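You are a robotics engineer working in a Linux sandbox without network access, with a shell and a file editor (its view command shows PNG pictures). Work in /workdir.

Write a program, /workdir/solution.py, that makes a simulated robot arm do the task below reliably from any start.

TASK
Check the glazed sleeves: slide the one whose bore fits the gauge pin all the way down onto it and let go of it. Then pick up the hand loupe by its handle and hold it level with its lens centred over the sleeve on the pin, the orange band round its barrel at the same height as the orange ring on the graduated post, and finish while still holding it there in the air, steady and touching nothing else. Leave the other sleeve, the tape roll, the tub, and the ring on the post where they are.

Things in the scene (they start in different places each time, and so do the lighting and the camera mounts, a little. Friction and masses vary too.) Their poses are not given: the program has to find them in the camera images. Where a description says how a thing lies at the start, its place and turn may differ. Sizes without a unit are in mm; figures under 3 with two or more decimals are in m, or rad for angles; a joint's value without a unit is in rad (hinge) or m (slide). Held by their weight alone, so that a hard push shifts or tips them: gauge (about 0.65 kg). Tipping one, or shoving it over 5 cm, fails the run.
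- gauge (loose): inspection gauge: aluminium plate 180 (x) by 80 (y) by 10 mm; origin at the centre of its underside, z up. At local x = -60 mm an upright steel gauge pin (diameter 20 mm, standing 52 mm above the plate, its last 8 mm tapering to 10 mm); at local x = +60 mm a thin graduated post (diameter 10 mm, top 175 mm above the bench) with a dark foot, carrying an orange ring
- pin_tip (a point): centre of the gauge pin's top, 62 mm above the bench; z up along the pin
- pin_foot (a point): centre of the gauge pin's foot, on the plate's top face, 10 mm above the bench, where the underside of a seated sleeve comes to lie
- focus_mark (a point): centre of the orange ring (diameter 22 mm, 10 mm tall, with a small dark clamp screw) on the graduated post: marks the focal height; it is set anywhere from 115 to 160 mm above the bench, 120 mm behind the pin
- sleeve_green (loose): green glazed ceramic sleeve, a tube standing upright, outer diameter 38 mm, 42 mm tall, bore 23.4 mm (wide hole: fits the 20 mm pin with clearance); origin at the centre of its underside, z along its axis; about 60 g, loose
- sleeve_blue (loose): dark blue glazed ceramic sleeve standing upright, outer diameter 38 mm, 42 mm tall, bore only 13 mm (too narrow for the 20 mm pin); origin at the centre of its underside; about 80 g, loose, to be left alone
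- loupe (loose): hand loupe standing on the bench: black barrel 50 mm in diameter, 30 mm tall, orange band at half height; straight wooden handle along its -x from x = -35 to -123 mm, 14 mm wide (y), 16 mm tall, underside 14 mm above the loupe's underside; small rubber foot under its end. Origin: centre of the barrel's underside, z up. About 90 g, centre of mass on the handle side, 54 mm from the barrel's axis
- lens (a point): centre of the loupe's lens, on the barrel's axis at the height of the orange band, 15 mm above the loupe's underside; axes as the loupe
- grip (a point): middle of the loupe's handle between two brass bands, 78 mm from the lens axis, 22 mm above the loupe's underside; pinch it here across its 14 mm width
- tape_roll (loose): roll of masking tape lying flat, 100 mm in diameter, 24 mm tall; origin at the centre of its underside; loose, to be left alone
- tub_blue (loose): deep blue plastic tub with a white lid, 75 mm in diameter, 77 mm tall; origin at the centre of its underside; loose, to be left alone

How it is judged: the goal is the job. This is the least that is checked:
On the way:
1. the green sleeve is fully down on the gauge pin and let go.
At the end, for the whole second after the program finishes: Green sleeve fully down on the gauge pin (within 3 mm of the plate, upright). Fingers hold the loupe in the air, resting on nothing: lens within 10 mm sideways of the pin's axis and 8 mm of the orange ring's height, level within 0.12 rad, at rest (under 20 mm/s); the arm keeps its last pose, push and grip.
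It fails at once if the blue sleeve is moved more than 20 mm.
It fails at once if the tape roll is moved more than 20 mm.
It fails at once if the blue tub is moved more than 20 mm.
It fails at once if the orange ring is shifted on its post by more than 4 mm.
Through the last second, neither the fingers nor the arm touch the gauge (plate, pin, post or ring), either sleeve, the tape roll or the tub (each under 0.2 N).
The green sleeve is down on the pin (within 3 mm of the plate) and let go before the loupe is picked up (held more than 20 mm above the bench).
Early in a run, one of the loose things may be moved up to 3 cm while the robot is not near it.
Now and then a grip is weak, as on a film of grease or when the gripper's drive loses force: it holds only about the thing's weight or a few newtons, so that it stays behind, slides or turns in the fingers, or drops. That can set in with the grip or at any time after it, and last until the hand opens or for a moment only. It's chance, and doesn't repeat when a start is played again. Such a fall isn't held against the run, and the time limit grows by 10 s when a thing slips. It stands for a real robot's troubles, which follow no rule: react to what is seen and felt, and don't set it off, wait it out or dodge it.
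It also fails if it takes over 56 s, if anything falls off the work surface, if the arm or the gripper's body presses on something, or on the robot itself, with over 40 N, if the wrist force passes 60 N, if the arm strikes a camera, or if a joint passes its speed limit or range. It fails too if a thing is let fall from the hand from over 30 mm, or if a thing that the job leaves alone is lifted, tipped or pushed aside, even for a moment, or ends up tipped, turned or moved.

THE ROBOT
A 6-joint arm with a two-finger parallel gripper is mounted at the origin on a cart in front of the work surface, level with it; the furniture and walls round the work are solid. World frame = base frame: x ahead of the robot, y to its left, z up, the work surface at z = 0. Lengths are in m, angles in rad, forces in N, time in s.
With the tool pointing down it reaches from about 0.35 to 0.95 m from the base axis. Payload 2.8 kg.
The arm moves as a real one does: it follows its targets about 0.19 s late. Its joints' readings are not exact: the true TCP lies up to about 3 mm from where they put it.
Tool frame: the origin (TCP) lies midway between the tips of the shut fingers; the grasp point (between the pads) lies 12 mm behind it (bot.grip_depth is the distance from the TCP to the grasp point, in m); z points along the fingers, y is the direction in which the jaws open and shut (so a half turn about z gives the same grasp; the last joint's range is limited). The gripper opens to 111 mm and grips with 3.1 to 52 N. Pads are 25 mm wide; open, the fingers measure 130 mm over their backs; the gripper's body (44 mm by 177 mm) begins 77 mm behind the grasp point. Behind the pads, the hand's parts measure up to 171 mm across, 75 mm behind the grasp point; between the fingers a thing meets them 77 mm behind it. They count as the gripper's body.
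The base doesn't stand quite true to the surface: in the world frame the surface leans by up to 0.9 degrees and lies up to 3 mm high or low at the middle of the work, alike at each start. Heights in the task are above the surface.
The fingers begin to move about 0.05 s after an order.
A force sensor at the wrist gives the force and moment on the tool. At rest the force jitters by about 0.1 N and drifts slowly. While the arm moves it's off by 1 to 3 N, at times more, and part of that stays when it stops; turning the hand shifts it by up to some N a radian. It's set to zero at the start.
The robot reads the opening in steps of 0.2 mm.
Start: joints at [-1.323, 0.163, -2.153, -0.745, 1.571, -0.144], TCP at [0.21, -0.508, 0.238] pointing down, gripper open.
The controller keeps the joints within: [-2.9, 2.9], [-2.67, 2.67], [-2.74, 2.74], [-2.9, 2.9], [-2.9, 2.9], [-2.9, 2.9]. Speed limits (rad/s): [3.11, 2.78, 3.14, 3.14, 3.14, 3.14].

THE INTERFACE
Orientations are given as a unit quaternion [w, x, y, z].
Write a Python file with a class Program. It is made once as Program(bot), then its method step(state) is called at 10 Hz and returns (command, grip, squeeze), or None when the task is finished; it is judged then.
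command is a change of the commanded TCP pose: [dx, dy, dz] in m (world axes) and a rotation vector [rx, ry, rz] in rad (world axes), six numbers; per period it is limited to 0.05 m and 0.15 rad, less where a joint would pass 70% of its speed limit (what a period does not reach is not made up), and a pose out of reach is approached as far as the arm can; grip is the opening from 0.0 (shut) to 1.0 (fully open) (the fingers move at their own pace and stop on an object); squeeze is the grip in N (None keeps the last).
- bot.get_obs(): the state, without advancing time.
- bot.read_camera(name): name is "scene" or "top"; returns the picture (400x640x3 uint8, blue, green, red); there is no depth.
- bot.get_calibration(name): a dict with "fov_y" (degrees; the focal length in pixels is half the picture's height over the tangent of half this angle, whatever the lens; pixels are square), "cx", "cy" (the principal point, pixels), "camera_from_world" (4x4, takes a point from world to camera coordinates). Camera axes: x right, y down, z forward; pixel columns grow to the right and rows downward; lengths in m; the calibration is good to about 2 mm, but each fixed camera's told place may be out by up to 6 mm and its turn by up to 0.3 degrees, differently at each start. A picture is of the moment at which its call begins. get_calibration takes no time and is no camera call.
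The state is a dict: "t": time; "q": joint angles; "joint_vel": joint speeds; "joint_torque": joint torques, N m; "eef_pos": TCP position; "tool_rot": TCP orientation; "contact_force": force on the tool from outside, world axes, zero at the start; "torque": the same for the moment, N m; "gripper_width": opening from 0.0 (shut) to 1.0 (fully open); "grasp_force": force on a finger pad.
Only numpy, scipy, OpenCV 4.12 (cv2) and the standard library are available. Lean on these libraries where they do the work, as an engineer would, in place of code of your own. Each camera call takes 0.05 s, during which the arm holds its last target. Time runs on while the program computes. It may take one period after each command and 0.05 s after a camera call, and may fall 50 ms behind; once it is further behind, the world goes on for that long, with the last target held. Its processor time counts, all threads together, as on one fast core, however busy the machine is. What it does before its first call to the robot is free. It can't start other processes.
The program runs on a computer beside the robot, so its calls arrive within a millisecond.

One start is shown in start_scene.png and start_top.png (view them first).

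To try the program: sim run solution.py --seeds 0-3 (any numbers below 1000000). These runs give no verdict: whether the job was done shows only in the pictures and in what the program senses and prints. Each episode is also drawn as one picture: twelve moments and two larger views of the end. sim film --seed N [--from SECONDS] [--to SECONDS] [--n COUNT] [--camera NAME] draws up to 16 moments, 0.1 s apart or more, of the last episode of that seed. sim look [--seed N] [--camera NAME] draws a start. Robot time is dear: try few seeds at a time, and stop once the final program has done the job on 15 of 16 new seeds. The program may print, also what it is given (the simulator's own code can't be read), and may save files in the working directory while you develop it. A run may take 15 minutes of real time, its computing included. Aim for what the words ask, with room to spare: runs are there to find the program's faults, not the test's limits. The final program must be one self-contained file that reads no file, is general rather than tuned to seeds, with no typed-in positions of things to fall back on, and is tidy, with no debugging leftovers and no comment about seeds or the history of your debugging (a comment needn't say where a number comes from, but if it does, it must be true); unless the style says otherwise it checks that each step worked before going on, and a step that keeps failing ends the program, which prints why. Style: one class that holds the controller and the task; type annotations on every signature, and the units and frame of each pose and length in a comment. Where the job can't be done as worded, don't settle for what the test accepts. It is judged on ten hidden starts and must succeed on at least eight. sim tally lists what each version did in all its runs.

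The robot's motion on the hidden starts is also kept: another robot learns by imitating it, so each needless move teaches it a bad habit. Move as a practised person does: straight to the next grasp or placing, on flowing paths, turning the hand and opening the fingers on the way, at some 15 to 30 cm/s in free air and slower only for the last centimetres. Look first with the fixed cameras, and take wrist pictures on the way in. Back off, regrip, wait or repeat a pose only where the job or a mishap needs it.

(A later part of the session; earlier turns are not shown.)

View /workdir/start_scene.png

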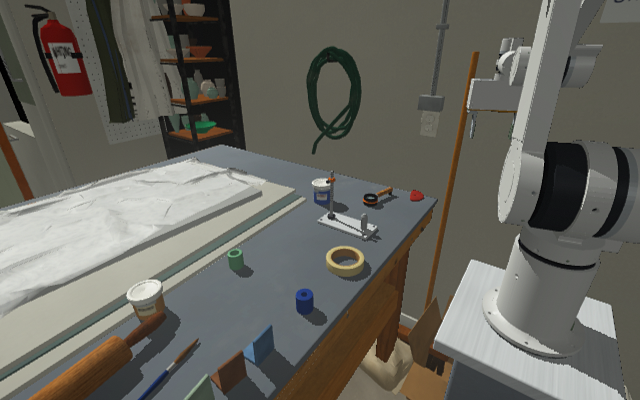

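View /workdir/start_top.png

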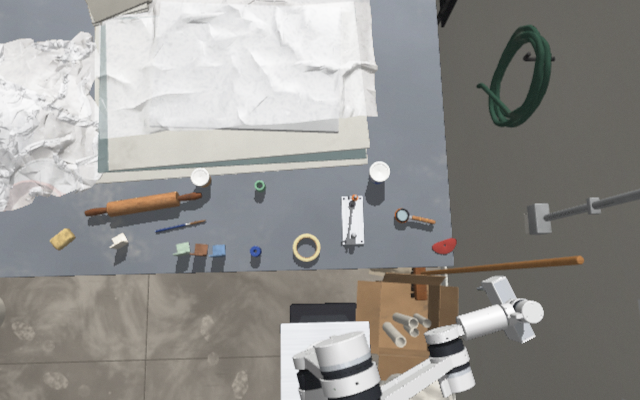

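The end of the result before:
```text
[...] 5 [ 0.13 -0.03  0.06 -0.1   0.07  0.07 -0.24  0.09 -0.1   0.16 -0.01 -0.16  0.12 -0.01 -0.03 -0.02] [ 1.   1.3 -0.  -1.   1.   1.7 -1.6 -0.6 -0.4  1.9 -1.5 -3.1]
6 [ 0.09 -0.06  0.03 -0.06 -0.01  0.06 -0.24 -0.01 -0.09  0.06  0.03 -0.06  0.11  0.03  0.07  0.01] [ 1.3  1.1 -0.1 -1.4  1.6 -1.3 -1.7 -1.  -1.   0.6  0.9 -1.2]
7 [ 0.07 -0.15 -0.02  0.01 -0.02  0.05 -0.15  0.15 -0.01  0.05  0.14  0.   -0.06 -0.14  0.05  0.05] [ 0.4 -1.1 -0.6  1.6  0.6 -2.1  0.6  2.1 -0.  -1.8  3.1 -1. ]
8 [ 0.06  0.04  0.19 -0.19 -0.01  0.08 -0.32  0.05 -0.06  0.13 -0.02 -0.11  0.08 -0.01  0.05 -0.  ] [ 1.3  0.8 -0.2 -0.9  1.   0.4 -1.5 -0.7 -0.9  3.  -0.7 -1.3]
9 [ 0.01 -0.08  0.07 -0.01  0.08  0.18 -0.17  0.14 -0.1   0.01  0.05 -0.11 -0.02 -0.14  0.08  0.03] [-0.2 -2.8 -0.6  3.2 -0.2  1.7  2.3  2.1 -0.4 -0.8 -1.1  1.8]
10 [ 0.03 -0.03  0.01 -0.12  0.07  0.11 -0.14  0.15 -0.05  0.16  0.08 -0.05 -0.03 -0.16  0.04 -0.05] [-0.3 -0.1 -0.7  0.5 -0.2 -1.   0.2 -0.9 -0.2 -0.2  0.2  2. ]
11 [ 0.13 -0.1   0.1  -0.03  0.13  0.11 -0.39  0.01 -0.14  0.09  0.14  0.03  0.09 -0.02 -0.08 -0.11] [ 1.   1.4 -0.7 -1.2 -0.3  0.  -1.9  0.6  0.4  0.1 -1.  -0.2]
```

```bash
cd /workdir; cat > solution.py <<'E'
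"""Seat the green sleeve on the gauge pin, then hold the loupe over it at the ring's height.

Lengths are in m, angles in rad, forces in N, times in s. A pose is a 4x4 matrix that takes
points from a thing's own frame to the frame named beside it. "World" is the base frame as the
cameras see it; "base" is the same frame as the joints report it. They differ by a few mm.
"""
from collections.abc import Callable, Generator, Iterator, Sequence
from itertools import product
from typing import Any

import cv2
import numpy as np
from scipy.interpolate import BPoly
from scipy.optimize import least_squares
from scipy.spatial import ConvexHull
from scipy.spatial.transform import Rotation

Array = np.ndarray
Vector = Sequence[float] | Array
Solid = tuple[str, Array, Array]  # tone of its outline, corners, face planes (m, own frame)
View = dict[str, Any]             # one picture with its camera
Path = dict[str, Any]             # a timed path of the TCP
Steps = Generator[None, None, Any]  # yields once a control period

UP = np.array([0.0, 0.0, 1.0])
# Bench top in the world, z = a + b x + c y (m): fitted to both cameras, alike at each start.
BENCH = np.array([-0.003, 0.002, 0.0])
PERIOD = 0.1          # s
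LAG = 0.28            # s, from giving a command to the arm being there
STROKE = 0.111        # m, full opening of the jaws
CRUISE = 0.27         # m/s in free air
TURN_RATE = 1.2       # rad/s
MARGIN = 0.022        # m, kept between the hand with its load and other things
ATTEMPTS = 4


# ---------------------------------------------------------------- geometry

def pose(xyz: Vector = (0, 0, 0), turn: Vector = (0, 0, 0)) -> Array:
    """Pose from a position (m) and a rotation vector (rad)."""
    out = np.eye(4)
    out[:3, :3] = cv2.Rodrigues(np.array(turn, float))[0]
    out[:3, 3] = xyz
    return out


def apply(frame: Array, points: Vector) -> Array:
    """Points (m) taken through a pose."""
    return np.asarray(points) @ frame[:3, :3].T + frame[:3, 3]


def difference(start: Array, end: Array) -> Array:
    """Shift (m) and rotation vector (rad) from one pose to another, in their common axes."""
    turn = Rotation.from_matrix(end[:3, :3] @ start[:3, :3].T).as_rotvec()
    return np.concatenate([end[:3, 3] - start[:3, 3], turn])


def displaced(frame: Array, change: Array) -> Array:
    """The pose after a shift and turn as `difference` gives them."""
    out = pose(turn=change[3:]) @ frame
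    out[:3, 3] = frame[:3, 3] + change[:3]
    return out


def heading(vector: Array) -> float:
    """Direction of a world vector seen from above (rad)."""
    return float(np.arctan2(vector[1], vector[0]))


def wrap(angle: float) -> float:
    return (angle + np.pi) % (2 * np.pi) - np.pi


def capped(vector: Array, length: float) -> Array:
    return vector * min(1.0, length / (np.linalg.norm(vector) + 1e-12))


def bench_z(points: Vector) -> Array:
    """World z (m) of the bench under world points."""
    return BENCH[0] + np.asarray(points)[..., :2] @ BENCH[1:]


def on_bench(x: float, y: float, yaw: float = 0.0) -> Array:
    """World pose of a thing standing on the bench at x, y (m)."""
    return pose((x, y, bench_z((x, y))), (BENCH[2], -BENCH[1], 0)) @ pose(turn=yaw * UP)


def grid(reach: float, step: float) -> Array:
    """Level shifts (m) filling a square."""
    ticks = step * np.arange(-round(reach / step), round(reach / step) + 1)
    return np.array([(x, y, 0.0) for x, y in product(ticks, ticks)])


def solid(tone: str, corners: Array) -> Solid:
    return tone, corners, np.unique(ConvexHull(corners).equations.round(7), axis=0)


def box(tone: str, x: Vector, y: Vector, z: Vector) -> Solid:
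    """A box between the given bounds (m, own frame)."""
    return solid(tone, np.array(list(product(x, y, z)), float))


def drum(tone: str, *rims: tuple[float, float], x: float = 0.0) -> Solid:
    """An upright round body through rims of (radius, z), its axis at x (m, own frame)."""
    angles = np.linspace(0, 2 * np.pi, 24, endpoint=False)
    return solid(tone, np.array([(x + r * np.cos(a), r * np.sin(a), z) for r, z in rims for a in angles]))


# ---------------------------------------------------------------- the things (m, own frames)

PIN_FOOT = np.array([-0.06, 0.0, 0.010])   # gauge frame
POST = np.array([0.06, 0.0, 0.0])          # gauge frame
PIN_LENGTH = 0.052
SLEEVE_WIDTH = 0.038
SLEEVE_GRIP = np.array([0.0, 0.0, 0.023])  # sleeve frame
HANDLE_WIDTH = 0.014
LOUPE_GRIP = np.array([-0.078, 0.0, 0.022])  # loupe frame
LENS = np.array([0.0, 0.0, 0.015])           # loupe frame

# What the cameras see of each thing; a solid without a tone only hides others.
MODELS = {
    "green": [drum("green", (0.0187, 0), (0.0187, 0.040), (0.0175, 0.042))],
    "blue": [drum("blue", (0.0187, 0), (0.0187, 0.040), (0.0175, 0.042))],
    "tape": [drum("yellow", (0.050, 0), (0.050, 0.024))],
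    "tub": [drum("light", (0.0375, 0.075), (0.0375, 0.077))],
    "gauge": [box("light", (-0.09, 0.09), (-0.04, 0.04), (0.0088, 0.009)),
              drum("dark", (0.012, 0.010), (0.012, 0.020), x=POST[0]),
              drum("", (0.007, 0.020), (0.007, 0.175), x=POST[0]),
              drum("", (0.012, 0.011), (0.012, 0.064), x=PIN_FOOT[0])],
    "ring": [drum("orange", (0.011, -0.005), (0.011, 0.005)), drum("", (0.005, 0.005), (0.005, 0.04))],
    "loupe": [drum("dark", (0.025, 0.018), (0.025, 0.030)),
              drum("orange", (0.026, 0.012), (0.026, 0.018)),
              box("orange", (-0.123, -0.036), (-0.006, 0.006), (0.015, 0.029))],
}
# From above, a sleeve's wall is too dim to see: only its top face shows.
TOP_FACES = {name: [drum(name, (0.0183, 0.038), (0.0183, 0.042))] for name in ("green", "blue")}
# Upright cylinders to keep clear of: x in the thing's frame, radius, height.
BULK = {
    "green": [(0, 0.019, 0.042)], "blue": [(0, 0.019, 0.042)],
    "tape": [(0, 0.050, 0.024)], "tub": [(0, 0.038, 0.077)],
    "gauge": [(-0.06, 0.019, 0.062), (0.06, 0.028, 0.175), (-0.05, 0.05, 0.01), (0.05, 0.05, 0.01)],
    "loupe": [(0, 0.026, 0.03), (-0.045, 0.015, 0.03), (-0.078, 0.015, 0.03), (-0.11, 0.015, 0.03)],
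}
# Points on a carried thing's surface.
SKIN = {
    "green": drum("", (0.019, 0), (0.019, 0.042))[1][::3],
    "loupe": np.vstack([drum("", (0.026, 0), (0.026, 0.03))[1][::3],
                        [(x, 0, 0) for x in np.linspace(-0.123, -0.035, 5)]]),
}
# Points that tie the two cameras together.
LANDMARKS = [("green", (0, 0, 0.03)), ("blue", (0, 0, 0.03)), ("tape", (0, 0, 0.012)),
             ("tub", (0, 0, 0.076)), ("gauge", PIN_FOOT), ("gauge", (0.06, 0, 0.01)),
             ("loupe", (0, 0, 0.022)), ("loupe", LOUPE_GRIP)]

# The hand, in the tool frame. A finger's y is counted from its pad.
FINGER = box("", (-0.014, 0.014), (-0.001, 0.012), (-0.095, 0.002))
BODY = box("", (-0.026, 0.026), (-0.093, 0.093), (-0.17, -0.086))
# Where the forearm may be: from the TCP, x towards the base axis, z up.
FOREARM = box("", (-0.05, 0.5), (-0.06, 0.12), (0.17, 0.6))


def hand_skin(opening: float) -> Array:
    """Points on the hand (m, tool frame) with the jaws `opening` (m) apart."""
    back = opening / 2 + 0.010
    return np.array([*product((-0.0125, 0.0125), (-back, 0, back), (0, -0.03, -0.06)),
                     *product((-0.022, 0.022), np.linspace(-0.0885, 0.0885, 9), (-0.086,)),
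                     *product((-0.04, 0.04), (-0.02, 0.02), (-0.17,))])


# ---------------------------------------------------------------- vision

def tones(picture: Array) -> dict[str, Array]:
    """Colour measures, each scaled so that a clear outline is a step of 1 or more."""
    blue, green, red = cv2.split(picture.astype(np.float32))
    grey = (blue + green + red) / 3
    return {"green": np.maximum(green - np.maximum(red, blue), -8) / 20,
            "blue": np.maximum(blue - np.maximum(red, green), 0) / 35,
            "yellow": (np.minimum(red, green) - blue) / 30,
            "orange": (red - green) / 30, "light": grey / 45, "dark": grey / -35}


def project(view: View, points: Array) -> Array:
    """Pixels of world points (m)."""
    seen = apply(view["extrinsic"], points)
    return view["focal"] * seen[..., :2] / seen[..., 2:] + view["centre"]


def unproject(view: View, pixel: Array, height: float) -> Array:
    """World point (m) seen at a pixel, `height` (m) above the bench."""
    camera = np.linalg.inv(view["extrinsic"])
    origin, ray = camera[:3, 3], camera[:3, :3] @ np.append((pixel - view["centre"]) / view["focal"], 1)
    return origin + ray * (bench_z(origin) + height - origin[2]) / (ray[2] - ray[:2] @ BENCH[1:])


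def sample(image: Array, pixels: Array) -> Array:
    return cv2.remap(image, pixels.astype(np.float32), None, cv2.INTER_LINEAR,
                     borderMode=cv2.BORDER_REPLICATE)


def hidden(points: Array, eye: Array, faces: Array) -> Array:
    """Whether a convex solid lies between each point and the eye (m, the solid's frame)."""
    rate = (eye - points) @ faces[:, :3].T
    rate[np.abs(rate) < 1e-9] = 1e-9
    crossing = -(points @ faces[:, :3].T + faces[:, 3]) / rate
    enter = np.where(rate < 0, crossing, 0).max(axis=1).clip(0)
    leave = np.where(rate < 0, 1, crossing).min(axis=1)
    return leave - enter > 2e-3


def outline(view: View, name: str, frame: Array) -> Iterator[tuple[str, Array, Array]]:
    """Visible outline of a thing at a world pose: tone, points (m, own frame), image normals."""
    eye = np.linalg.inv(view["extrinsic"])[:3, 3]
    from_above = view["name"] == "top" and name in TOP_FACES and frame[2, 2] > 0.9
    model = TOP_FACES[name] if from_above else MODELS[name]
    for tone, corners, own in model:
        if not tone:
            continue
        pixels = project(view, apply(frame, corners))
        loop = cv2.convexHull(pixels.astype(np.float32), returnPoints=False).ravel()
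        loop = np.append(loop, loop[0])
        sides = np.diff(pixels[loop], axis=0)
        lengths = np.linalg.norm(sides, axis=1)
        ends = np.cumsum(lengths)
        along = np.arange(0.5, ends[-1], max(1.0, ends[-1] / 90))
        side = np.searchsorted(ends, along)
        share = ((ends[side] - along) / lengths[side])[:, None]
        points = share * corners[loop[side]] + (1 - share) * corners[loop[side + 1]]
        normals = sides[side][:, ::-1] * (1, -1) / lengths[side, None]
        seen = np.ones(len(points), bool)
        for place, faces in view["screens"] + [(frame, part[2]) for part in model if part[2] is not own]:
            inverse = np.linalg.inv(place)
            seen &= ~hidden(apply(inverse @ frame, points), apply(inverse, eye), faces)
        if seen.any():
            yield tone, points[seen], normals[seen]


def match(views: list[View], name: str, frame: Array, shifts: Array = np.zeros((1, 3))) -> Array:
    """Share of the outline that shows in the pictures, for each shift (m) of a world pose."""
    total, count = np.zeros(len(shifts)), 0
    for view in views:
        moves = project(view, frame[:3, 3] + shifts) - project(view, frame[:3, 3])
        for tone, points, normals in outline(view, name, frame):
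            pixels, image = project(view, apply(frame, points)) + moves[:, None], view["tones"][tone]
            total += (sample(image, pixels - normals) - sample(image, pixels + normals)).clip(-1, 1).sum(axis=1)
            count += len(points)
    return total / max(count, 20)


def edges(view: View, name: str, frame: Array) -> Array:
    """Edges found near a thing's outline: rows of point (m, own frame), normal and pixel."""
    steps = np.arange(-2.5, 2.6, 0.25)
    rows = [np.zeros((0, 7))]
    for tone, points, normals in outline(view, name, frame):
        pixels = project(view, apply(frame, points))
        profile = sample(view["tones"][tone], pixels[:, None] + steps[:, None] * normals[:, None])
        drop = (profile[:, :-4] - profile[:, 4:]).clip(0)
        peak, height = drop.argmax(axis=1), drop.max(axis=1)
        near = np.abs(np.arange(drop.shape[1]) - peak[:, None]) <= 4
        weight = (drop - 0.6 * height[:, None]).clip(0) * near + 1e-9
        offset = weight @ steps[2:-2] / weight.sum(axis=1)
        clear = (height > 0.35) & (peak > 0) & (peak < drop.shape[1] - 1)
        rows.append(np.hstack([points, normals, pixels + offset[:, None] * normals])[clear])
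    return np.vstack(rows)


def refine(views: list[View], name: str, place: Callable[[Array], Array], start: Vector,
           spread: Vector) -> tuple[Array, float]:
    """Fit the parameters of a world pose, start +- spread, to the edges; also gives the match."""
    start, spread = np.array(start, float), np.array(spread, float)
    params = start.copy()

    def misses(marks: list[Array], trial: Array) -> Array:
        frame = place(trial)
        return np.concatenate([((project(view, apply(frame, m[:, :3])) - m[:, 5:]) * m[:, 3:5]).sum(axis=1)
                               for view, m in zip(views, marks)])

    for _ in range(3):
        marks = [edges(view, name, place(params)) for view in views]
        miss = misses(marks, params)
        slope = np.array([(misses(marks, params + d) - miss) / 1e-5 for d in 1e-5 * np.eye(len(params))]).T
        change = np.zeros(len(params))
        for _ in range(4):  # Gauss-Newton with Cauchy weights
            weighted = slope.T / (1 + ((miss + slope @ change) / 0.5) ** 2)
            change = -np.linalg.solve(weighted @ slope + np.diag(spread ** -2.0),
                                      weighted @ miss + (params - start) / spread ** 2)
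        params += change
    return params, float(match(views, name, place(params))[0])


def locate(views: list[View], name: str, guesses: Sequence[Vector], reach: float) -> tuple[Array, float]:
    """World pose and match of a thing on the bench within `reach` (m) of a guess (x, y, yaw)."""
    if len(guesses) == 0:
        return np.eye(4), 0.0
    shifts = grid(reach, 0.003)
    scores = np.array([match(views, name, on_bench(*guess), shifts) for guess in guesses])
    guess, shift = np.unravel_index(scores.argmax(), scores.shape)
    params, score = refine(views, name, lambda p: on_bench(*p), guesses[guess] + shifts[shift],
                           (0.01, 0.01, 0.2 if name in ("gauge", "loupe") else 1e-6))
    return on_bench(*params), score


def blobs(view: View, mask: Array, height: float, area: tuple[int, int]) -> Iterator[tuple[Array, float]]:
    """World centre (m) and long axis (rad) of each patch in reach whose area (pixels) suits."""
    _, labels, stats, centres = cv2.connectedComponentsWithStats(mask.astype(np.uint8))
    for label, (x, y, width, rows, size) in enumerate(stats):
        if not area[0] <= size <= area[1]:
            continue
        centre = unproject(view, centres[label], height)
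        if centre[0] > 0.25 and np.hypot(*centre[:2]) < 0.9:
            v, u = np.nonzero(labels[y:y + rows, x:x + width] == label)
            axis = np.linalg.eigh(np.cov(u, v))[1][:, 1]
            yield centre, heading(unproject(view, centres[label] + axis, height) - centre)


def candidates(top: View, name: str) -> list[Vector]:
    """Rough places (x, y in m, yaw; world) where the top picture may show a thing."""
    tone = top["tones"]
    if name == "loupe":
        wood = cv2.morphologyEx(np.uint8(tone["orange"] > 0.8), cv2.MORPH_OPEN, np.ones((2, 2)))
        return [(*(centre[:2] - LOUPE_GRIP[0] * np.array([np.cos(yaw), np.sin(yaw)])), yaw)
                for centre, axis in blobs(top, wood, 0.026, (50, 170)) for yaw in (axis, axis + np.pi)]
    if name == "gauge":  # an orange spot with a bright strip leading away from it
        yaws = np.arange(0, 2 * np.pi, 0.04)
        strip = np.array(list(product((-0.04, -0.06, -0.08, -0.1, -0.14), (-0.05, -0.03, 0.03, 0.05), (0.01,))))
        fan = np.array([apply(pose(turn=yaw * UP), strip) for yaw in yaws])
        found = []
        for centre, _ in blobs(top, tone["orange"] > 1, 0.14, (5, 50)):
            light = sample(tone["light"], project(top, fan + (*centre[:2], bench_z(centre))))
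            yaw = yaws[(light @ np.sign(0.04 - np.abs(strip[:, 1]))).argmax()]
            found.append((*(centre[:2] - POST[0] * np.array([np.cos(yaw), np.sin(yaw)])), yaw))
        return found
    if name == "tub":
        disc = cv2.getStructuringElement(cv2.MORPH_ELLIPSE, (13, 13))
        peaks = cv2.morphologyEx(tone["light"], cv2.MORPH_TOPHAT, np.ones((27, 27)))
        patches = blobs(top, cv2.morphologyEx(np.uint8(peaks > 0.6), cv2.MORPH_OPEN, disc), 0.077, (220, 480))
    elif name == "tape":
        patches = blobs(top, (tone["yellow"] > 0.8) & (tone["orange"] < 1), 0.024, (120, 450))
    else:
        patches = blobs(top, tone[name] > 0.7, 0.03, (25, 220))
    return [(*centre[:2], 0.0) for centre, _ in patches]


def reconcile(views: list[View], sightings: list[dict[str, Array]]) -> list[Array]:
    """Camera-from-world poses, near the told ones, at which both cameras' sightings agree."""
    marks = [(name, point) for name, point in LANDMARKS if all(name in seen for seen in sightings)]
    points = [np.array([apply(seen[name], point) for name, point in marks]) for seen in sightings]
    pixels = [project(view, p) for view, p in zip(views, points)]
    heights = np.array([point[2] for _, point in marks])
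    spread = np.tile([0.003] * 3 + [0.0026] * 3, 2)  # m and rad, of each camera's told pose

    def extrinsics(x: Array) -> list[Array]:
        return [pose(c[:3], c[3:]) @ view["extrinsic"] for c, view in zip(x[:12].reshape(2, 6), views)]

    def misses(x: Array) -> Array:
        xy = x[12:].reshape(-1, 2)
        world = np.column_stack([xy, bench_z(xy) + heights])
        return np.concatenate([x[:12] / spread] + [
            (project({**view, "extrinsic": extrinsic}, world) - seen).ravel() / 0.2
            for view, extrinsic, seen in zip(views, extrinsics(x), pixels)])

    start = np.concatenate([np.zeros(12), points[0][:, :2].ravel()])
    return extrinsics(least_squares(misses, start, loss="soft_l1", f_scale=2, x_scale=0.01, max_nfev=15).x)


# ---------------------------------------------------------------- paths

def gaps(points: Array, bulk: Array) -> Array:
    """Least distance (m) from a cloud of world points to each cylinder (x, y, radius, top z)."""
    cloud = points.reshape(-1, 1, 3)
    aside = np.linalg.norm(cloud[..., :2] - bulk[:, :2], axis=2) - bulk[:, 2]
    return np.maximum(aside, cloud[..., 2] - bulk[:, 3]).min(axis=0)


def arch(start: Array, end: Array, level: float) -> Array:
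    """Points (m) of a curve that rises to about z = `level` and comes down upright on `end`."""
    span = np.linalg.norm((end - start)[:2])
    lead = min(0.03, 0.3 * span)
    first = np.append(start[:2], max(level, start[2] + lead * (start[2] < end[2] + 0.1)))
    last = np.append(end[:2], max(level, end[2] + lead))
    middle = (first + last) / 2
    middle[:2] *= max(1.0, 0.42 / np.linalg.norm(middle[:2]))  # stay out of the arm's inner limit
    return BPoly(np.array([start, first, middle, last, end])[:, None], [0, 1])(np.linspace(0, 1, 61))


def timing(points: Array, limits: Array) -> Array:
    """Time (s) at each point (m) of a path, within speed limits (m/s) and gentle accelerations."""
    steps = np.diff(points, axis=0)
    lengths = np.linalg.norm(steps, axis=1) + 1e-7
    bends = np.linalg.norm(np.diff(steps / lengths[:, None], axis=0), axis=1) / lengths[1:]
    speed = np.minimum(limits, np.pad(np.sqrt(0.7 / (bends + 1e-6)).clip(0.05), 1, constant_values=CRUISE))
    for i, length in enumerate(lengths):
        speed[i + 1] = min(speed[i + 1], np.sqrt(speed[i] ** 2 + 2 * 0.55 * length))
    for i in reversed(range(len(lengths))):
        speed[i] = min(speed[i], np.sqrt(speed[i + 1] ** 2 + 2 * 0.3 * lengths[i]))
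    return np.append(0, np.cumsum(2 * lengths / (speed[:-1] + speed[1:])))


class Program:
    """Controller and task. The task is a generator that sets the hand's aim once a period."""

    def __init__(self, bot: Any) -> None:
        cv2.setNumThreads(1)
        self.bot = bot
        self.script = self._task()
        self.state: dict[str, Any] = {}
        self.aim = np.eye(4)          # TCP pose wanted now, base
        self.sent = np.eye(4)         # TCP pose last commanded, base
        self.history: list[Array] = []  # time and commanded position (m, base) of past periods
        self.drag = np.zeros(3)       # how far joint friction holds the TCP off its command (m, base)
        self.touching = False
        self.opening = STROKE         # m
        self.squeeze = 20.0           # N
        self.extrinsics: dict[str, Array] = {}  # corrected camera-from-world poses
        self.offset = np.zeros(3)     # world minus base (m)
        self.things: dict[str, Array] = {}  # world poses of the things on the bench
        self.ring_height = 0.0        # m above the bench
        self.load = ""                # name of the thing in the fingers
        self.grasp = np.eye(4)        # its world pose as seen from the TCP's base pose at the grasp
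        self.grasp_axes = np.eye(3)   # tool axes at the grasp, base
        self.slip = np.zeros(3)       # its slide along tool x and z (m) and turn about y (rad)

    # ------------------------------------------------------------ controller

    def step(self, state: dict[str, Any]) -> tuple[Array, float, float] | None:
        self.state = state
        if not self.history:
            self.aim = self.sent = self._tcp()
            self.history.append(np.append(state["t"], self.sent[:3, 3]))
        try:
            next(self.script)
        except StopIteration:
            return None
        except RuntimeError as reason:
            print(f"Giving up: {reason}")
            return None
        past = np.array(self.history)
        due = np.array([np.interp(state["t"] - LAG, past[:, 0], column) for column in past[:, 1:].T])
        if not self.touching:
            self.drag += 0.6 * (capped(state["eef_pos"] - due, 0.005) * (1, 1, 0) - self.drag)
        change = difference(self.sent, pose(-0.7 * self.drag) @ self.aim)
        command = np.concatenate([capped(change[:3], 0.045), capped(change[3:], 0.14)])
        self.sent = displaced(self.sent, command)
        self.history = self.history[-8:] + [np.append(self.bot.get_obs()["t"], self.sent[:3, 3])]
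        return command, self.opening / STROKE, self.squeeze

    def _tcp(self) -> Array:
        """Measured TCP pose, base."""
        turn = Rotation.from_quat(self.state["tool_rot"], scalar_first=True).as_rotvec()
        return pose(self.state["eef_pos"], turn)

    def _width(self) -> float:
        """Measured opening (m)."""
        return self.state["gripper_width"] * STROKE

    def _bulk(self, skip: str = "") -> Array:
        """Cylinders (x, y, radius, top z; m, world) round the things on the bench."""
        return np.array([(*apply(frame, (x, 0, 0))[:2], radius, frame[2, 3] + height)
                         for name, frame in self.things.items() if name not in (skip, self.load)
                         for x, radius, height in BULK[name]])

    def _plan(self, goal: Array, rise: float, drop: float, end_speed: float = 0.0, doubt: float = 0.0) -> Path:
        """The lowest clear path to a TCP pose (base), leaving by `rise` and arriving by `drop` (m)
        straight up and down, at `end_speed` (m/s); things may stand `doubt` (m) off their places."""
        start = self.aim
        turn = difference(start, goal)[3:]
        first, last = start[:3, 3] + rise * UP, goal[:3, 3] + drop * UP
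        skin = hand_skin(self.opening)
        if self.load:
            skin = np.vstack([skin, apply(self._held(), SKIN[self.load])])
        bulk = self._bulk() + (0, 0, doubt, 0)
        share = np.linspace(0, 1, 61)
        share = np.interp(share, (0.05, 0.9), (0, 1))
        share = share ** 2 * (3 - 2 * share)
        turned = np.einsum("nij,kj->nki", Rotation.from_rotvec(np.outer(share, turn)).as_matrix() @ start[:3, :3], skin)
        for level in np.arange(min(first[2], last[2]), 0.36, 0.015):
            curve = arch(first, last, level)
            cloud = turned + curve[:, None] + self.offset
            needed = np.minimum(gaps(cloud[[0, -1]], bulk) - 0.001, MARGIN)
            if (gaps(cloud[::2], bulk) >= needed).all():
                break
        points = np.vstack([np.linspace(start[:3, 3], first, 8, endpoint=False), curve,
                            np.linspace(last, goal[:3, 3], 13)[1:]])
        share = np.pad(share, (8, 12), mode="edge")
        along = np.append(0, np.cumsum(np.linalg.norm(np.diff(points, axis=0), axis=1)))
        limits = np.minimum(CRUISE, TURN_RATE * np.gradient(along) / (np.gradient(share) * np.linalg.norm(turn) + 1e-9) + 1e-3)
        limits = np.minimum(limits, 0.045 + 2.5 * (along[-1] - along))
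        limits[[0, -1]] = 0, end_speed
        changes = np.column_stack([points - start[:3, 3], np.outer(share, turn)])
        return {"start": start, "goal": goal, "times": timing(points, limits), "changes": changes}

    def _follow(self, path: Path, goal: Callable[[], Array]) -> Iterator[float]:
        """Advance the aim along a path, bending it to the latest goal (base); yields the time left (s)."""
        clock, last, trim = 0.0, self.bot.get_obs()["t"] - PERIOD, np.zeros(6)
        while True:
            now = self.bot.get_obs()["t"]
            clock, last = clock + np.clip(now - last, PERIOD, 1.3 * PERIOD), now
            left = path["times"][-1] - clock
            error = difference(path["goal"], goal()) - trim
            gain = 0.5 if left > 0 else 1.0
            trim += np.concatenate([capped(gain * error[:3], 0.008), capped(gain * error[3:], 0.06)])
            change = np.array([np.interp(clock, path["times"], column) for column in path["changes"].T])
            self.aim = displaced(displaced(path["start"], change), trim)
            yield left
            if left <= 0 and np.linalg.norm(error[:3]) < 0.008 and np.linalg.norm(error[3:]) < 0.06:
                return

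    # ------------------------------------------------------------ looking

    def _view(self, name: str) -> View:
        """Take a picture, noting what the hand and forearm hide."""
        self.state = self.bot.get_obs()
        picture, told = self.bot.read_camera(name), self.bot.get_calibration(name)
        tcp = pose(self.offset) @ self._tcp()
        pad = pose((0, self._width() / 2, 0))
        screens = [(tcp, BODY[2]), (tcp @ pad, FINGER[2]), (tcp @ pose(turn=np.pi * UP) @ pad, FINGER[2])]
        if name == "top":
            screens.append((pose(tcp[:3, 3], heading(-tcp[:3, 3]) * UP), FOREARM[2]))
        return {"name": name, "tones": tones(picture), "screens": screens, "tcp": self._tcp(),
                "extrinsic": self.extrinsics.get(name, np.array(told["camera_from_world"])),
                "focal": picture.shape[0] / 2 / np.tan(np.radians(told["fov_y"]) / 2),
                "centre": np.array([told["cx"], told["cy"]])}

    def _survey(self) -> bool:
        """Find every thing and the ring's height, and bring the two cameras into agreement."""
        self.extrinsics = {}
        top, scene = self._view("top"), self._view("scene")
        above, aside = {}, {}
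        for name in BULK:
            frame, score = locate([top], name, candidates(top, name), 0.009)
            if score > 0.5:
                above[name] = frame
                frame, score = locate([scene], name, [(*frame[:2, 3], heading(frame[:, 0]))], 0.03)
                if score > 0.5:
                    aside[name] = frame
        if not {"green", "gauge", "loupe"} <= above.keys() or "gauge" not in aside:
            return False
        top["extrinsic"], scene["extrinsic"] = reconcile([top, scene], [above, aside])
        self.extrinsics = {"top": top["extrinsic"], "scene": scene["extrinsic"]}
        self.things = {name: locate([top], name, [(*frame[:2, 3], heading(frame[:, 0]))], 0.021)[0]
                       for name, frame in above.items()}
        post = self.things["gauge"] @ pose(POST)
        heights = np.arange(0.105, 0.17, 0.002)
        height = heights[match([scene], "ring", post, np.outer(heights, UP)).argmax()]
        ring, score = refine([scene], "ring", lambda p: post @ pose(p), height * UP, (0.001, 0.001, 0.01))
        self.ring_height = ring[2]
        return score > 0.4

    def _update(self, views: list[View], *names: str) -> None:
        """Follow things that have been moved on the bench since they were last seen."""
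        for name in self.things.keys() & names:
            old = self.things[name]
            before = match(views, name, old)[0]
            turns = (-0.24, -0.12, 0, 0.12, 0.24) if name in ("gauge", "loupe") and before < 0.6 else (0,)
            guesses = [(*old[:2, 3], heading(old[:, 0]) + turn) for turn in turns]
            new, score = locate(views, name, guesses, 0.039 if before < 0.6 else 0.006)
            change = difference(old, new)
            moved = np.linalg.norm(change[:3]) > 0.003 or abs(change[5]) > 0.06
            if moved and score > max(0.45, before + 0.08):
                self.things[name] = new

    def _held(self, offset: Array | None = None, slip: Array | None = None) -> Array:
        """Pose of the load in the tool frame: as it stood when grasped, centred by the jaws, then slipped."""
        offset, slip = (self.offset if offset is None else offset), (self.slip if slip is None else slip)
        held = pose(-offset @ self.grasp_axes) @ self.grasp
        held[1, 3] = 0
        pads = np.array([0, 0, -self.bot.grip_depth])
        return pose(pads + (slip[0], 0, slip[1]), (0, slip[2], 0)) @ pose(-pads) @ held

    def _inspect(self, views: list[View]) -> bool:
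        """Measure where the load sits in the fingers; False if it is not seen there."""
        tcp = views[0]["tcp"]

        def place(params: Array) -> Array:
            offset = np.append(params[:2], 0)
            return pose(offset) @ tcp @ self._held(offset, params[2:])

        start = np.concatenate([self.offset[:2], self.slip])
        spread = (0.001, 0.001, 0.0004, 0.002, 0.005) if self.load == "green" else (0.001, 0.001, 0.0004, 0.0004, 0.05)
        params, score = refine(views, self.load, place, start, spread)
        if score < 0.65:
            slides = np.arange(-0.01, 0.036, 0.002)
            turns = np.arange(-1.5, 1.51, 0.1) if self.load == "loupe" else np.arange(-0.6, 0.61, 0.2)
            scores = np.array([match(views, self.load, place(np.append(start[:3], (0, turn))), np.outer(slides, tcp[:3, 2]))
                               for turn in turns])
            turn, slide = np.unravel_index(scores.argmax(), scores.shape)
            other, better = refine(views, self.load, place, np.append(start[:3], (slides[slide], turns[turn])),
                                   (0.001, 0.001, 0.001, 0.002, 0.1))
            if better > score + 0.1:
                params, score = other, better
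        if score > 0.4:
            self.offset, self.slip = np.append(params[:2], 0), params[2:]
        return score > 0.4

    # ------------------------------------------------------------ hand

    def _over(self, frame: Array, point: Array, yaw: float) -> Array:
        """TCP pose (base) pointing down with the pads at a thing's point (m), turned by `yaw` from the thing."""
        tool = frame @ pose(point, yaw * UP) @ pose(turn=(np.pi, 0, 0)) @ pose(self.bot.grip_depth * UP)
        return pose(-self.offset) @ tool

    def _awkwardness(self, tcp: Array, previous: Array, opening: float, skip: str) -> float:
        """Cost of a TCP pose (base): turning to it, coming near other things, straining the last joint."""
        room = gaps(apply(tcp, hand_skin(opening)) + self.offset, self._bulk(skip) * (1, 1, 1, 1)).min()
        now, there = self._tcp(), heading(previous[:, 0])
        turn = wrap(heading(tcp[:, 0]) - there)
        joint = (self.state["q"][5] + heading(tcp[:, 3]) - heading(now[:, 3])
                 - wrap(there - heading(now[:, 0])) - turn)
        return 0.3 * abs(turn) + (max(0.0, 0.035 - room) / 0.012) ** 2 + 100 * (abs(joint) > 2.6)

    def _off_view(self, tcp: Array) -> float:
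        """Angle (rad, 0 to pi) seen from above between the tool's x axis and the way to the scene camera."""
        eye = np.linalg.inv(self.extrinsics["scene"])[:3, 3]
        return abs(wrap(heading(tcp[:, 0]) - heading(eye - tcp[:3, 3])))

    def _sleeve_yaw(self, frame: Array, skip: str) -> float:
        """Turn of the hand about a sleeve (world pose) that is clear and leaves it in the camera's sight."""
        def cost(yaw: float) -> float:
            tcp = self._over(frame, SLEEVE_GRIP, yaw)
            return self._awkwardness(tcp, self.aim, SLEEVE_WIDTH + 0.03, skip) + 2 * np.sin(self._off_view(tcp)) ** 2

        return min(np.arange(-np.pi, np.pi, 0.05), key=cost)

    def _settle(self, tolerance: float) -> Steps:
        """Wait until the TCP is within `tolerance` (m) of its aim."""
        for _ in range(15):
            if np.linalg.norm(self.state["eef_pos"] - self.aim[:3, 3]) < tolerance:
                return
            yield

    def _pick(self, name: str, point: Array, yaw: float, width: float, rise: float, doubt: float) -> Steps:
        """Go to a thing and shut the fingers on its `point`, `width` (m) across; True if it is between them."""
        def goal() -> Array:
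            return self._over(self.things[name], point, yaw)

        self.opening = width + 0.032
        looks = [1.3, 0.75]  # s before arriving
        for left in self._follow(self._plan(goal(), rise, 0.025, doubt=doubt), goal):
            yield
            if looks and left < looks[0]:
                looks.pop(0)
                self._update([self._view("scene")], name)
        yield from self._settle(0.008)
        self.opening = 0.0
        yield
        self._update([self._view("scene"), self._view("top")], *(self.things.keys() - {name}))
        for _ in range(12):
            yield
            if self.state["grasp_force"] > 2 and self._width() < width + 0.003 or self._width() < width - 0.005:
                break
        if abs(self._width() - width) > 0.005:
            self.opening = width + 0.032
            return False
        tcp = self._tcp()
        grasp = np.linalg.inv(tcp) @ self.things[name]
        self.grasp = pose(grasp[:3, 3]) @ pose(turn=(np.pi, 0, 0)) @ pose(turn=-yaw * UP)
        if name == "loupe":
            self.grasp[:3, 3] = apply(grasp, point) - self.grasp[:3, :3] @ point
        self.load, self.grasp_axes, self.slip = name, tcp[:3, :3], np.zeros(3)
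        return True

    def _placing(self, frame: Array) -> Array:
        """TCP pose (base) that puts the load at a world pose."""
        return pose(-self.offset) @ frame @ np.linalg.inv(self._held())

    def _release(self, width: float) -> Steps:
        self.opening, self.load = width + 0.028, ""
        for _ in range(10):
            yield
            if self._width() > width + 0.008:
                break
        self.touching = False

    # ------------------------------------------------------------ task

    def _task(self) -> Steps:
        for _ in range(ATTEMPTS):
            if self._survey():
                break
            yield
        else:
            raise RuntimeError("the sleeve, the gauge with its ring or the loupe is not in the pictures")
        if not (yield from self._seat_sleeve()):
            raise RuntimeError("sleeve")
        if not (yield from self._present_loupe()):
            raise RuntimeError("loupe")

    def _seat_sleeve(self) -> Steps:
        self.squeeze = 20.0
        yaw = self._sleeve_yaw(self.things["green"], "green")
        if not (yield from self._pick("green", SLEEVE_GRIP, yaw, SLEEVE_WIDTH, 0.0, 0.03)):
            return False
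        spin = self._sleeve_yaw(self.things["gauge"] @ pose(PIN_FOOT), "") - yaw
        height = PIN_LENGTH + 0.008  # of the sleeve's underside above the plate

        def goal() -> Array:
            return self._placing(self.things["gauge"] @ pose(PIN_FOOT + height * UP, spin * UP))

        for count, left in enumerate(self._follow(self._plan(goal(), 0.008, 0.008, 0.04), goal), 1):
            yield
            if self._width() < SLEEVE_WIDTH - 0.006:
                return False
            if count % 3 == 0 and count > 3:
                views = [self._view("scene")]
                self._inspect(views)
                if left > 0.5:
                    self._update(views, "gauge")
        forces = [self.state["contact_force"]]
        for _ in range(50):
            actual = height + self.state["eef_pos"][2] - self.aim[2, 3]
            if actual > PIN_LENGTH + 0.002:
                forces.append(self.state["contact_force"])
            push = self.state["contact_force"] - np.mean(forces[-4:], axis=0)
            self.touching = actual < PIN_LENGTH - 0.004
            if push[2] > 4 or height < -0.008:
                break
            height -= PERIOD * (0.04 if height > PIN_LENGTH - 0.015 else np.clip(3 * height, 0.018, 0.06))
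            self.aim = goal()
            yield
        if actual > 0.005:
            return False
        height = actual
        self.aim = goal()
        self.things["green"] = self.things["gauge"] @ pose(PIN_FOOT)
        yield from self._release(SLEEVE_WIDTH)
        self._update([self._view("scene"), self._view("top")], "loupe", "tub", "tape")
        return True

    def _focus(self, yaw: float) -> Array:
        """World pose of the loupe with its lens over the pin at the ring's height."""
        return self.things["gauge"] @ pose(np.append(PIN_FOOT[:2], self.ring_height) - LENS, yaw * UP)

    def _present_loupe(self) -> Steps:
        self.squeeze = 35.0

        def cost(choice: tuple[float, float]) -> float:
            pick = self._over(self.things["loupe"], LOUPE_GRIP, choice[0])
            hold = self._over(self._focus(choice[1]), LOUPE_GRIP, choice[0])
            behind = abs(self._off_view(hold) - choice[0])
            return (self._awkwardness(pick, self.aim, HANDLE_WIDTH, "loupe")
                    + self._awkwardness(hold, pick, HANDLE_WIDTH, "loupe")
                    + 3 * max(0.0, behind - 2.2) + 3 * max(0.0, abs(wrap(choice[1])) - 1.8))

        flip, yaw = min(product((0.0, np.pi), np.arange(-np.pi, np.pi, 0.1)), key=cost)
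        if not (yield from self._pick("loupe", LOUPE_GRIP, flip, HANDLE_WIDTH, 0.045, 0.0)):
            return False

        def goal() -> Array:
            return self._placing(self._focus(yaw))

        for count, left in enumerate(self._follow(self._plan(goal(), 0.01, 0.0), goal), 1):
            yield
            if self._width() < HANDLE_WIDTH - 0.006:
                return False
            if count % 3 == 0 and count > 3:
                self._inspect([self._view("scene")])
        yield from self._settle(0.002)
        for _ in range(3):
            self._inspect([self._view("scene"), self._view("top")])
            self.aim = goal()
            yield
        return True
E
cat > dbg.txt <<'E'

import pickle as _pk, time as _tm
_P=Program
np.set_printoptions(precision=1,suppress=True,linewidth=200)
class Program(_P):
    def __init__(s,bot):
        super().__init__(bot); s.L=[]; s.PICS=[]; s.EV=[]; s.cpu=0
        class B:
            grip_depth=bot.grip_depth
            get_obs=staticmethod(bot.get_obs); get_calibration=staticmethod(bot.get_calibration)
            def read_camera(_,n):
                s.lastpic=bot.read_camera(n); return s.lastpic
        s.bot=B()
    def ev(s,*a):
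        m=f"{s.state['t']:.2f} "+' '.join(str(x) for x in a); s.EV.append(m)
    def _view(s,n):
        v=super()._view(n); v['pic']=s.lastpic; v['t']=s.state['t']; v['draw']=[]
        s.PICS.append(v); return v
    def _survey(s):
        r=super()._survey(); s.ev('survey',r,{k:(v[:2,3]*1e3).round().tolist() for k,v in s.things.items()},'ring',round(s.ring_height*1e3,1)); return r
    def _update(s,views,*names):
        o=dict(s.things); r=super()._update(views,*names)
        for n in names:
            if n in o:
                for v in views: v['draw'].append((n,s.things[n]))
                if s.things[n] is not o[n]: s.ev('MOVED',n,difference(o[n],s.things[n])*1e3,match(views,n,o[n])*100,match(views,n,s.things[n])*100)
        return r
    def _inspect(s,views):
        r=super()._inspect(views); f=pose(s.offset)@views[0]['tcp']@s._held()
        for v in views: v['draw'].append((s.load,f))
        s.ev('inspect',s.load,r,'off',s.offset[:2]*1e3,'slip',s.slip*1e3,[round(match([v],s.load,f)[0],2).item() for v in views]); return r
    def step(s,st):
        t0=_tm.process_time()
        if 'fault' in globals(): fault(s,st,None)
        r=super().step(st); g=s.script; names=[]
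        while g is not None and hasattr(g,'gi_code'): names.append(g.gi_code.co_name); g=g.gi_yieldfrom
        if r is not None and 'fault' in globals(): r=fault(s,st,r)
        s.L.append(dict(st=st,aim=s.aim.copy(),sent=s.sent.copy(),ph='/'.join(names[1:]),cpu=_tm.process_time()-t0,load=s.load,op=s.opening))
        if r is None:
            s._view('scene'); s._view('top')
            for v in s.PICS: v.pop('tones',None)
            fn=f'/workdir/data/run_{_tm.time_ns()}.pkl'
            _pk.dump(dict(L=s.L,P=s.PICS,EV=s.EV,things=s.things,ring=s.ring_height),open(fn,'wb'))
            print(fn); print('\n'.join(e for e in s.EV if VERB or 'inspect' not in e))
        return r
VERB=1
E
cat > dev.sh <<'E'
cat solution.py dbg.txt $2 > dev.py; sim run dev.py --seeds $1
E
cat > tab.py <<'E'
import pickle,sys,glob,numpy as np
np.set_printoptions(precision=1,suppress=True,linewidth=220,sign=' ',floatmode='fixed')
f=sys.argv[1];f=f if 'pkl' in f else sorted(glob.glob('data/run_*'))[int(f)]
D=pickle.load(open(f,'rb'));L=D['L'];a,b=(float(x) for x in (sys.argv[2:4] or (0,99)))
for p,l in zip(L,L[1:]):
    s=l['st']
    if a<=s['t']<=b: print(f"{s['t']:5.2f}",s['eef_pos']*1e3,'err',(s['eef_pos']-p['aim'][:3,3])*1e3,'v%3.0f'%(np.linalg.norm(s['eef_pos']-p['st']['eef_pos'])/(s['t']-p['st']['t'])*1e3),'F',s['contact_force'],'w%.1f g%.0f q6 %.2f'%(s['gripper_width']*111,s['grasp_force'],s['q'][5]),'cpu%.0f'%(l['cpu']*1e3),l['ph'])
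E
cat > offl.py <<'E'
import pickle,time,numpy as np,solution as S
class Bot:
    grip_depth=.0115
    def __init__(s,d): s.d=d
    def get_obs(s): return s.d['s']
    def read_camera(s,n): return s.d[n][0]
    def get_calibration(s,n): return s.d['cal_'+n]
for i in range(12):
    d=pickle.load(open(f'data/s{i}.pkl','rb'));p=S.Program(Bot(d));t=time.process_time();r=p.step(d['s'])
    print(i,round(time.process_time()-t,3),{k:(v[:2,3]*1e3).round().tolist() for k,v in p.things.items()},round(p.ring_height*1e3,1))
E
python offl.py
```

```text
0 0.132 {'green': [422.0, 155.0], 'blue': [622.0, 377.0], 'tape': [404.0, 30.0], 'tub': [696.0, -245.0], 'gauge': [619.0, -34.0], 'loupe': [583.0, -379.0]} 151.8
1 0.119 {'green': [553.0, 335.0], 'blue': [392.0, 287.0], 'tape': [417.0, 57.0], 'tub': [664.0, -183.0], 'gauge': [615.0, 94.0], 'loupe': [571.0, -176.0]} 128.7
2 0.125 {'green': [556.0, 339.0], 'blue': [458.0, 223.0], 'tape': [430.0, 53.0], 'tub': [725.0, -228.0], 'gauge': [536.0, -120.0], 'loupe': [556.0, -275.0]} 142.0
3 0.127 {'green': [529.0, 169.0], 'blue': [563.0, 318.0], 'tape': [406.0, 140.0], 'tub': [703.0, -258.0], 'gauge': [546.0, 22.0], 'loupe': [486.0, -130.0]} 125.9
4 0.124 {'green': [439.0, 201.0], 'blue': [543.0, 348.0], 'tape': [438.0, -69.0], 'tub': [702.0, -264.0], 'gauge': [564.0, 60.0], 'loupe': [593.0, -264.0]} 142.2
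5 0.131 {'green': [515.0, 153.0], 'blue': [567.0, 351.0], 'tape': [516.0, -86.0], 'tub': [690.0, -225.0], 'gauge': [512.0, 48.0], 'loupe': [476.0, -300.0]} 145.8
6 0.119 {'green': [511.0, 289.0], 'blue': [424.0, 280.0], 'tape': [404.0, 22.0], 'tub': [683.0, -273.0], 'gauge': [610.0, -8.0], 'loupe': [517.0, -202.0]} 159.6
7 0.125 {'green': [522.0, 237.0], 'blue': [562.0, 374.0], 'tape': [425.0, 13.0], 'tub': [654.0, -252.0], 'gauge': [603.0, -34.0], 'loupe': [463.0, -240.0]} 139.1
8 0.12 {'green': [393.0, 228.0], 'blue': [565.0, 318.0], 'tape': [404.0, 5.0], 'tub': [704.0, -266.0], 'gauge': [577.0, 99.0], 'loupe': [497.0, -362.0]} 154.1
9 0.122 {'green': [521.0, 378.0], 'blue': [413.0, 231.0], 'tape': [440.0, 31.0], 'tub': [737.0, -241.0], 'gauge': [561.0, -160.0], 'loupe': [627.0, -327.0]} 127.5
10 0.121 {'green': [492.0, 318.0], 'blue': [616.0, 345.0], 'tape': [452.0, 94.0], 'tub': [689.0, -212.0], 'gauge': [544.0, -103.0], 'loupe': [500.0, -283.0]} 139.2
11 0.129 {'green': [541.0, 150.0], 'blue': [532.0, 350.0], 'tape': [426.0, 63.0], 'tub': [670.0, -249.0], 'gauge': [475.0, -72.0], 'loupe': [460.0, -321.0]} 122.6
```

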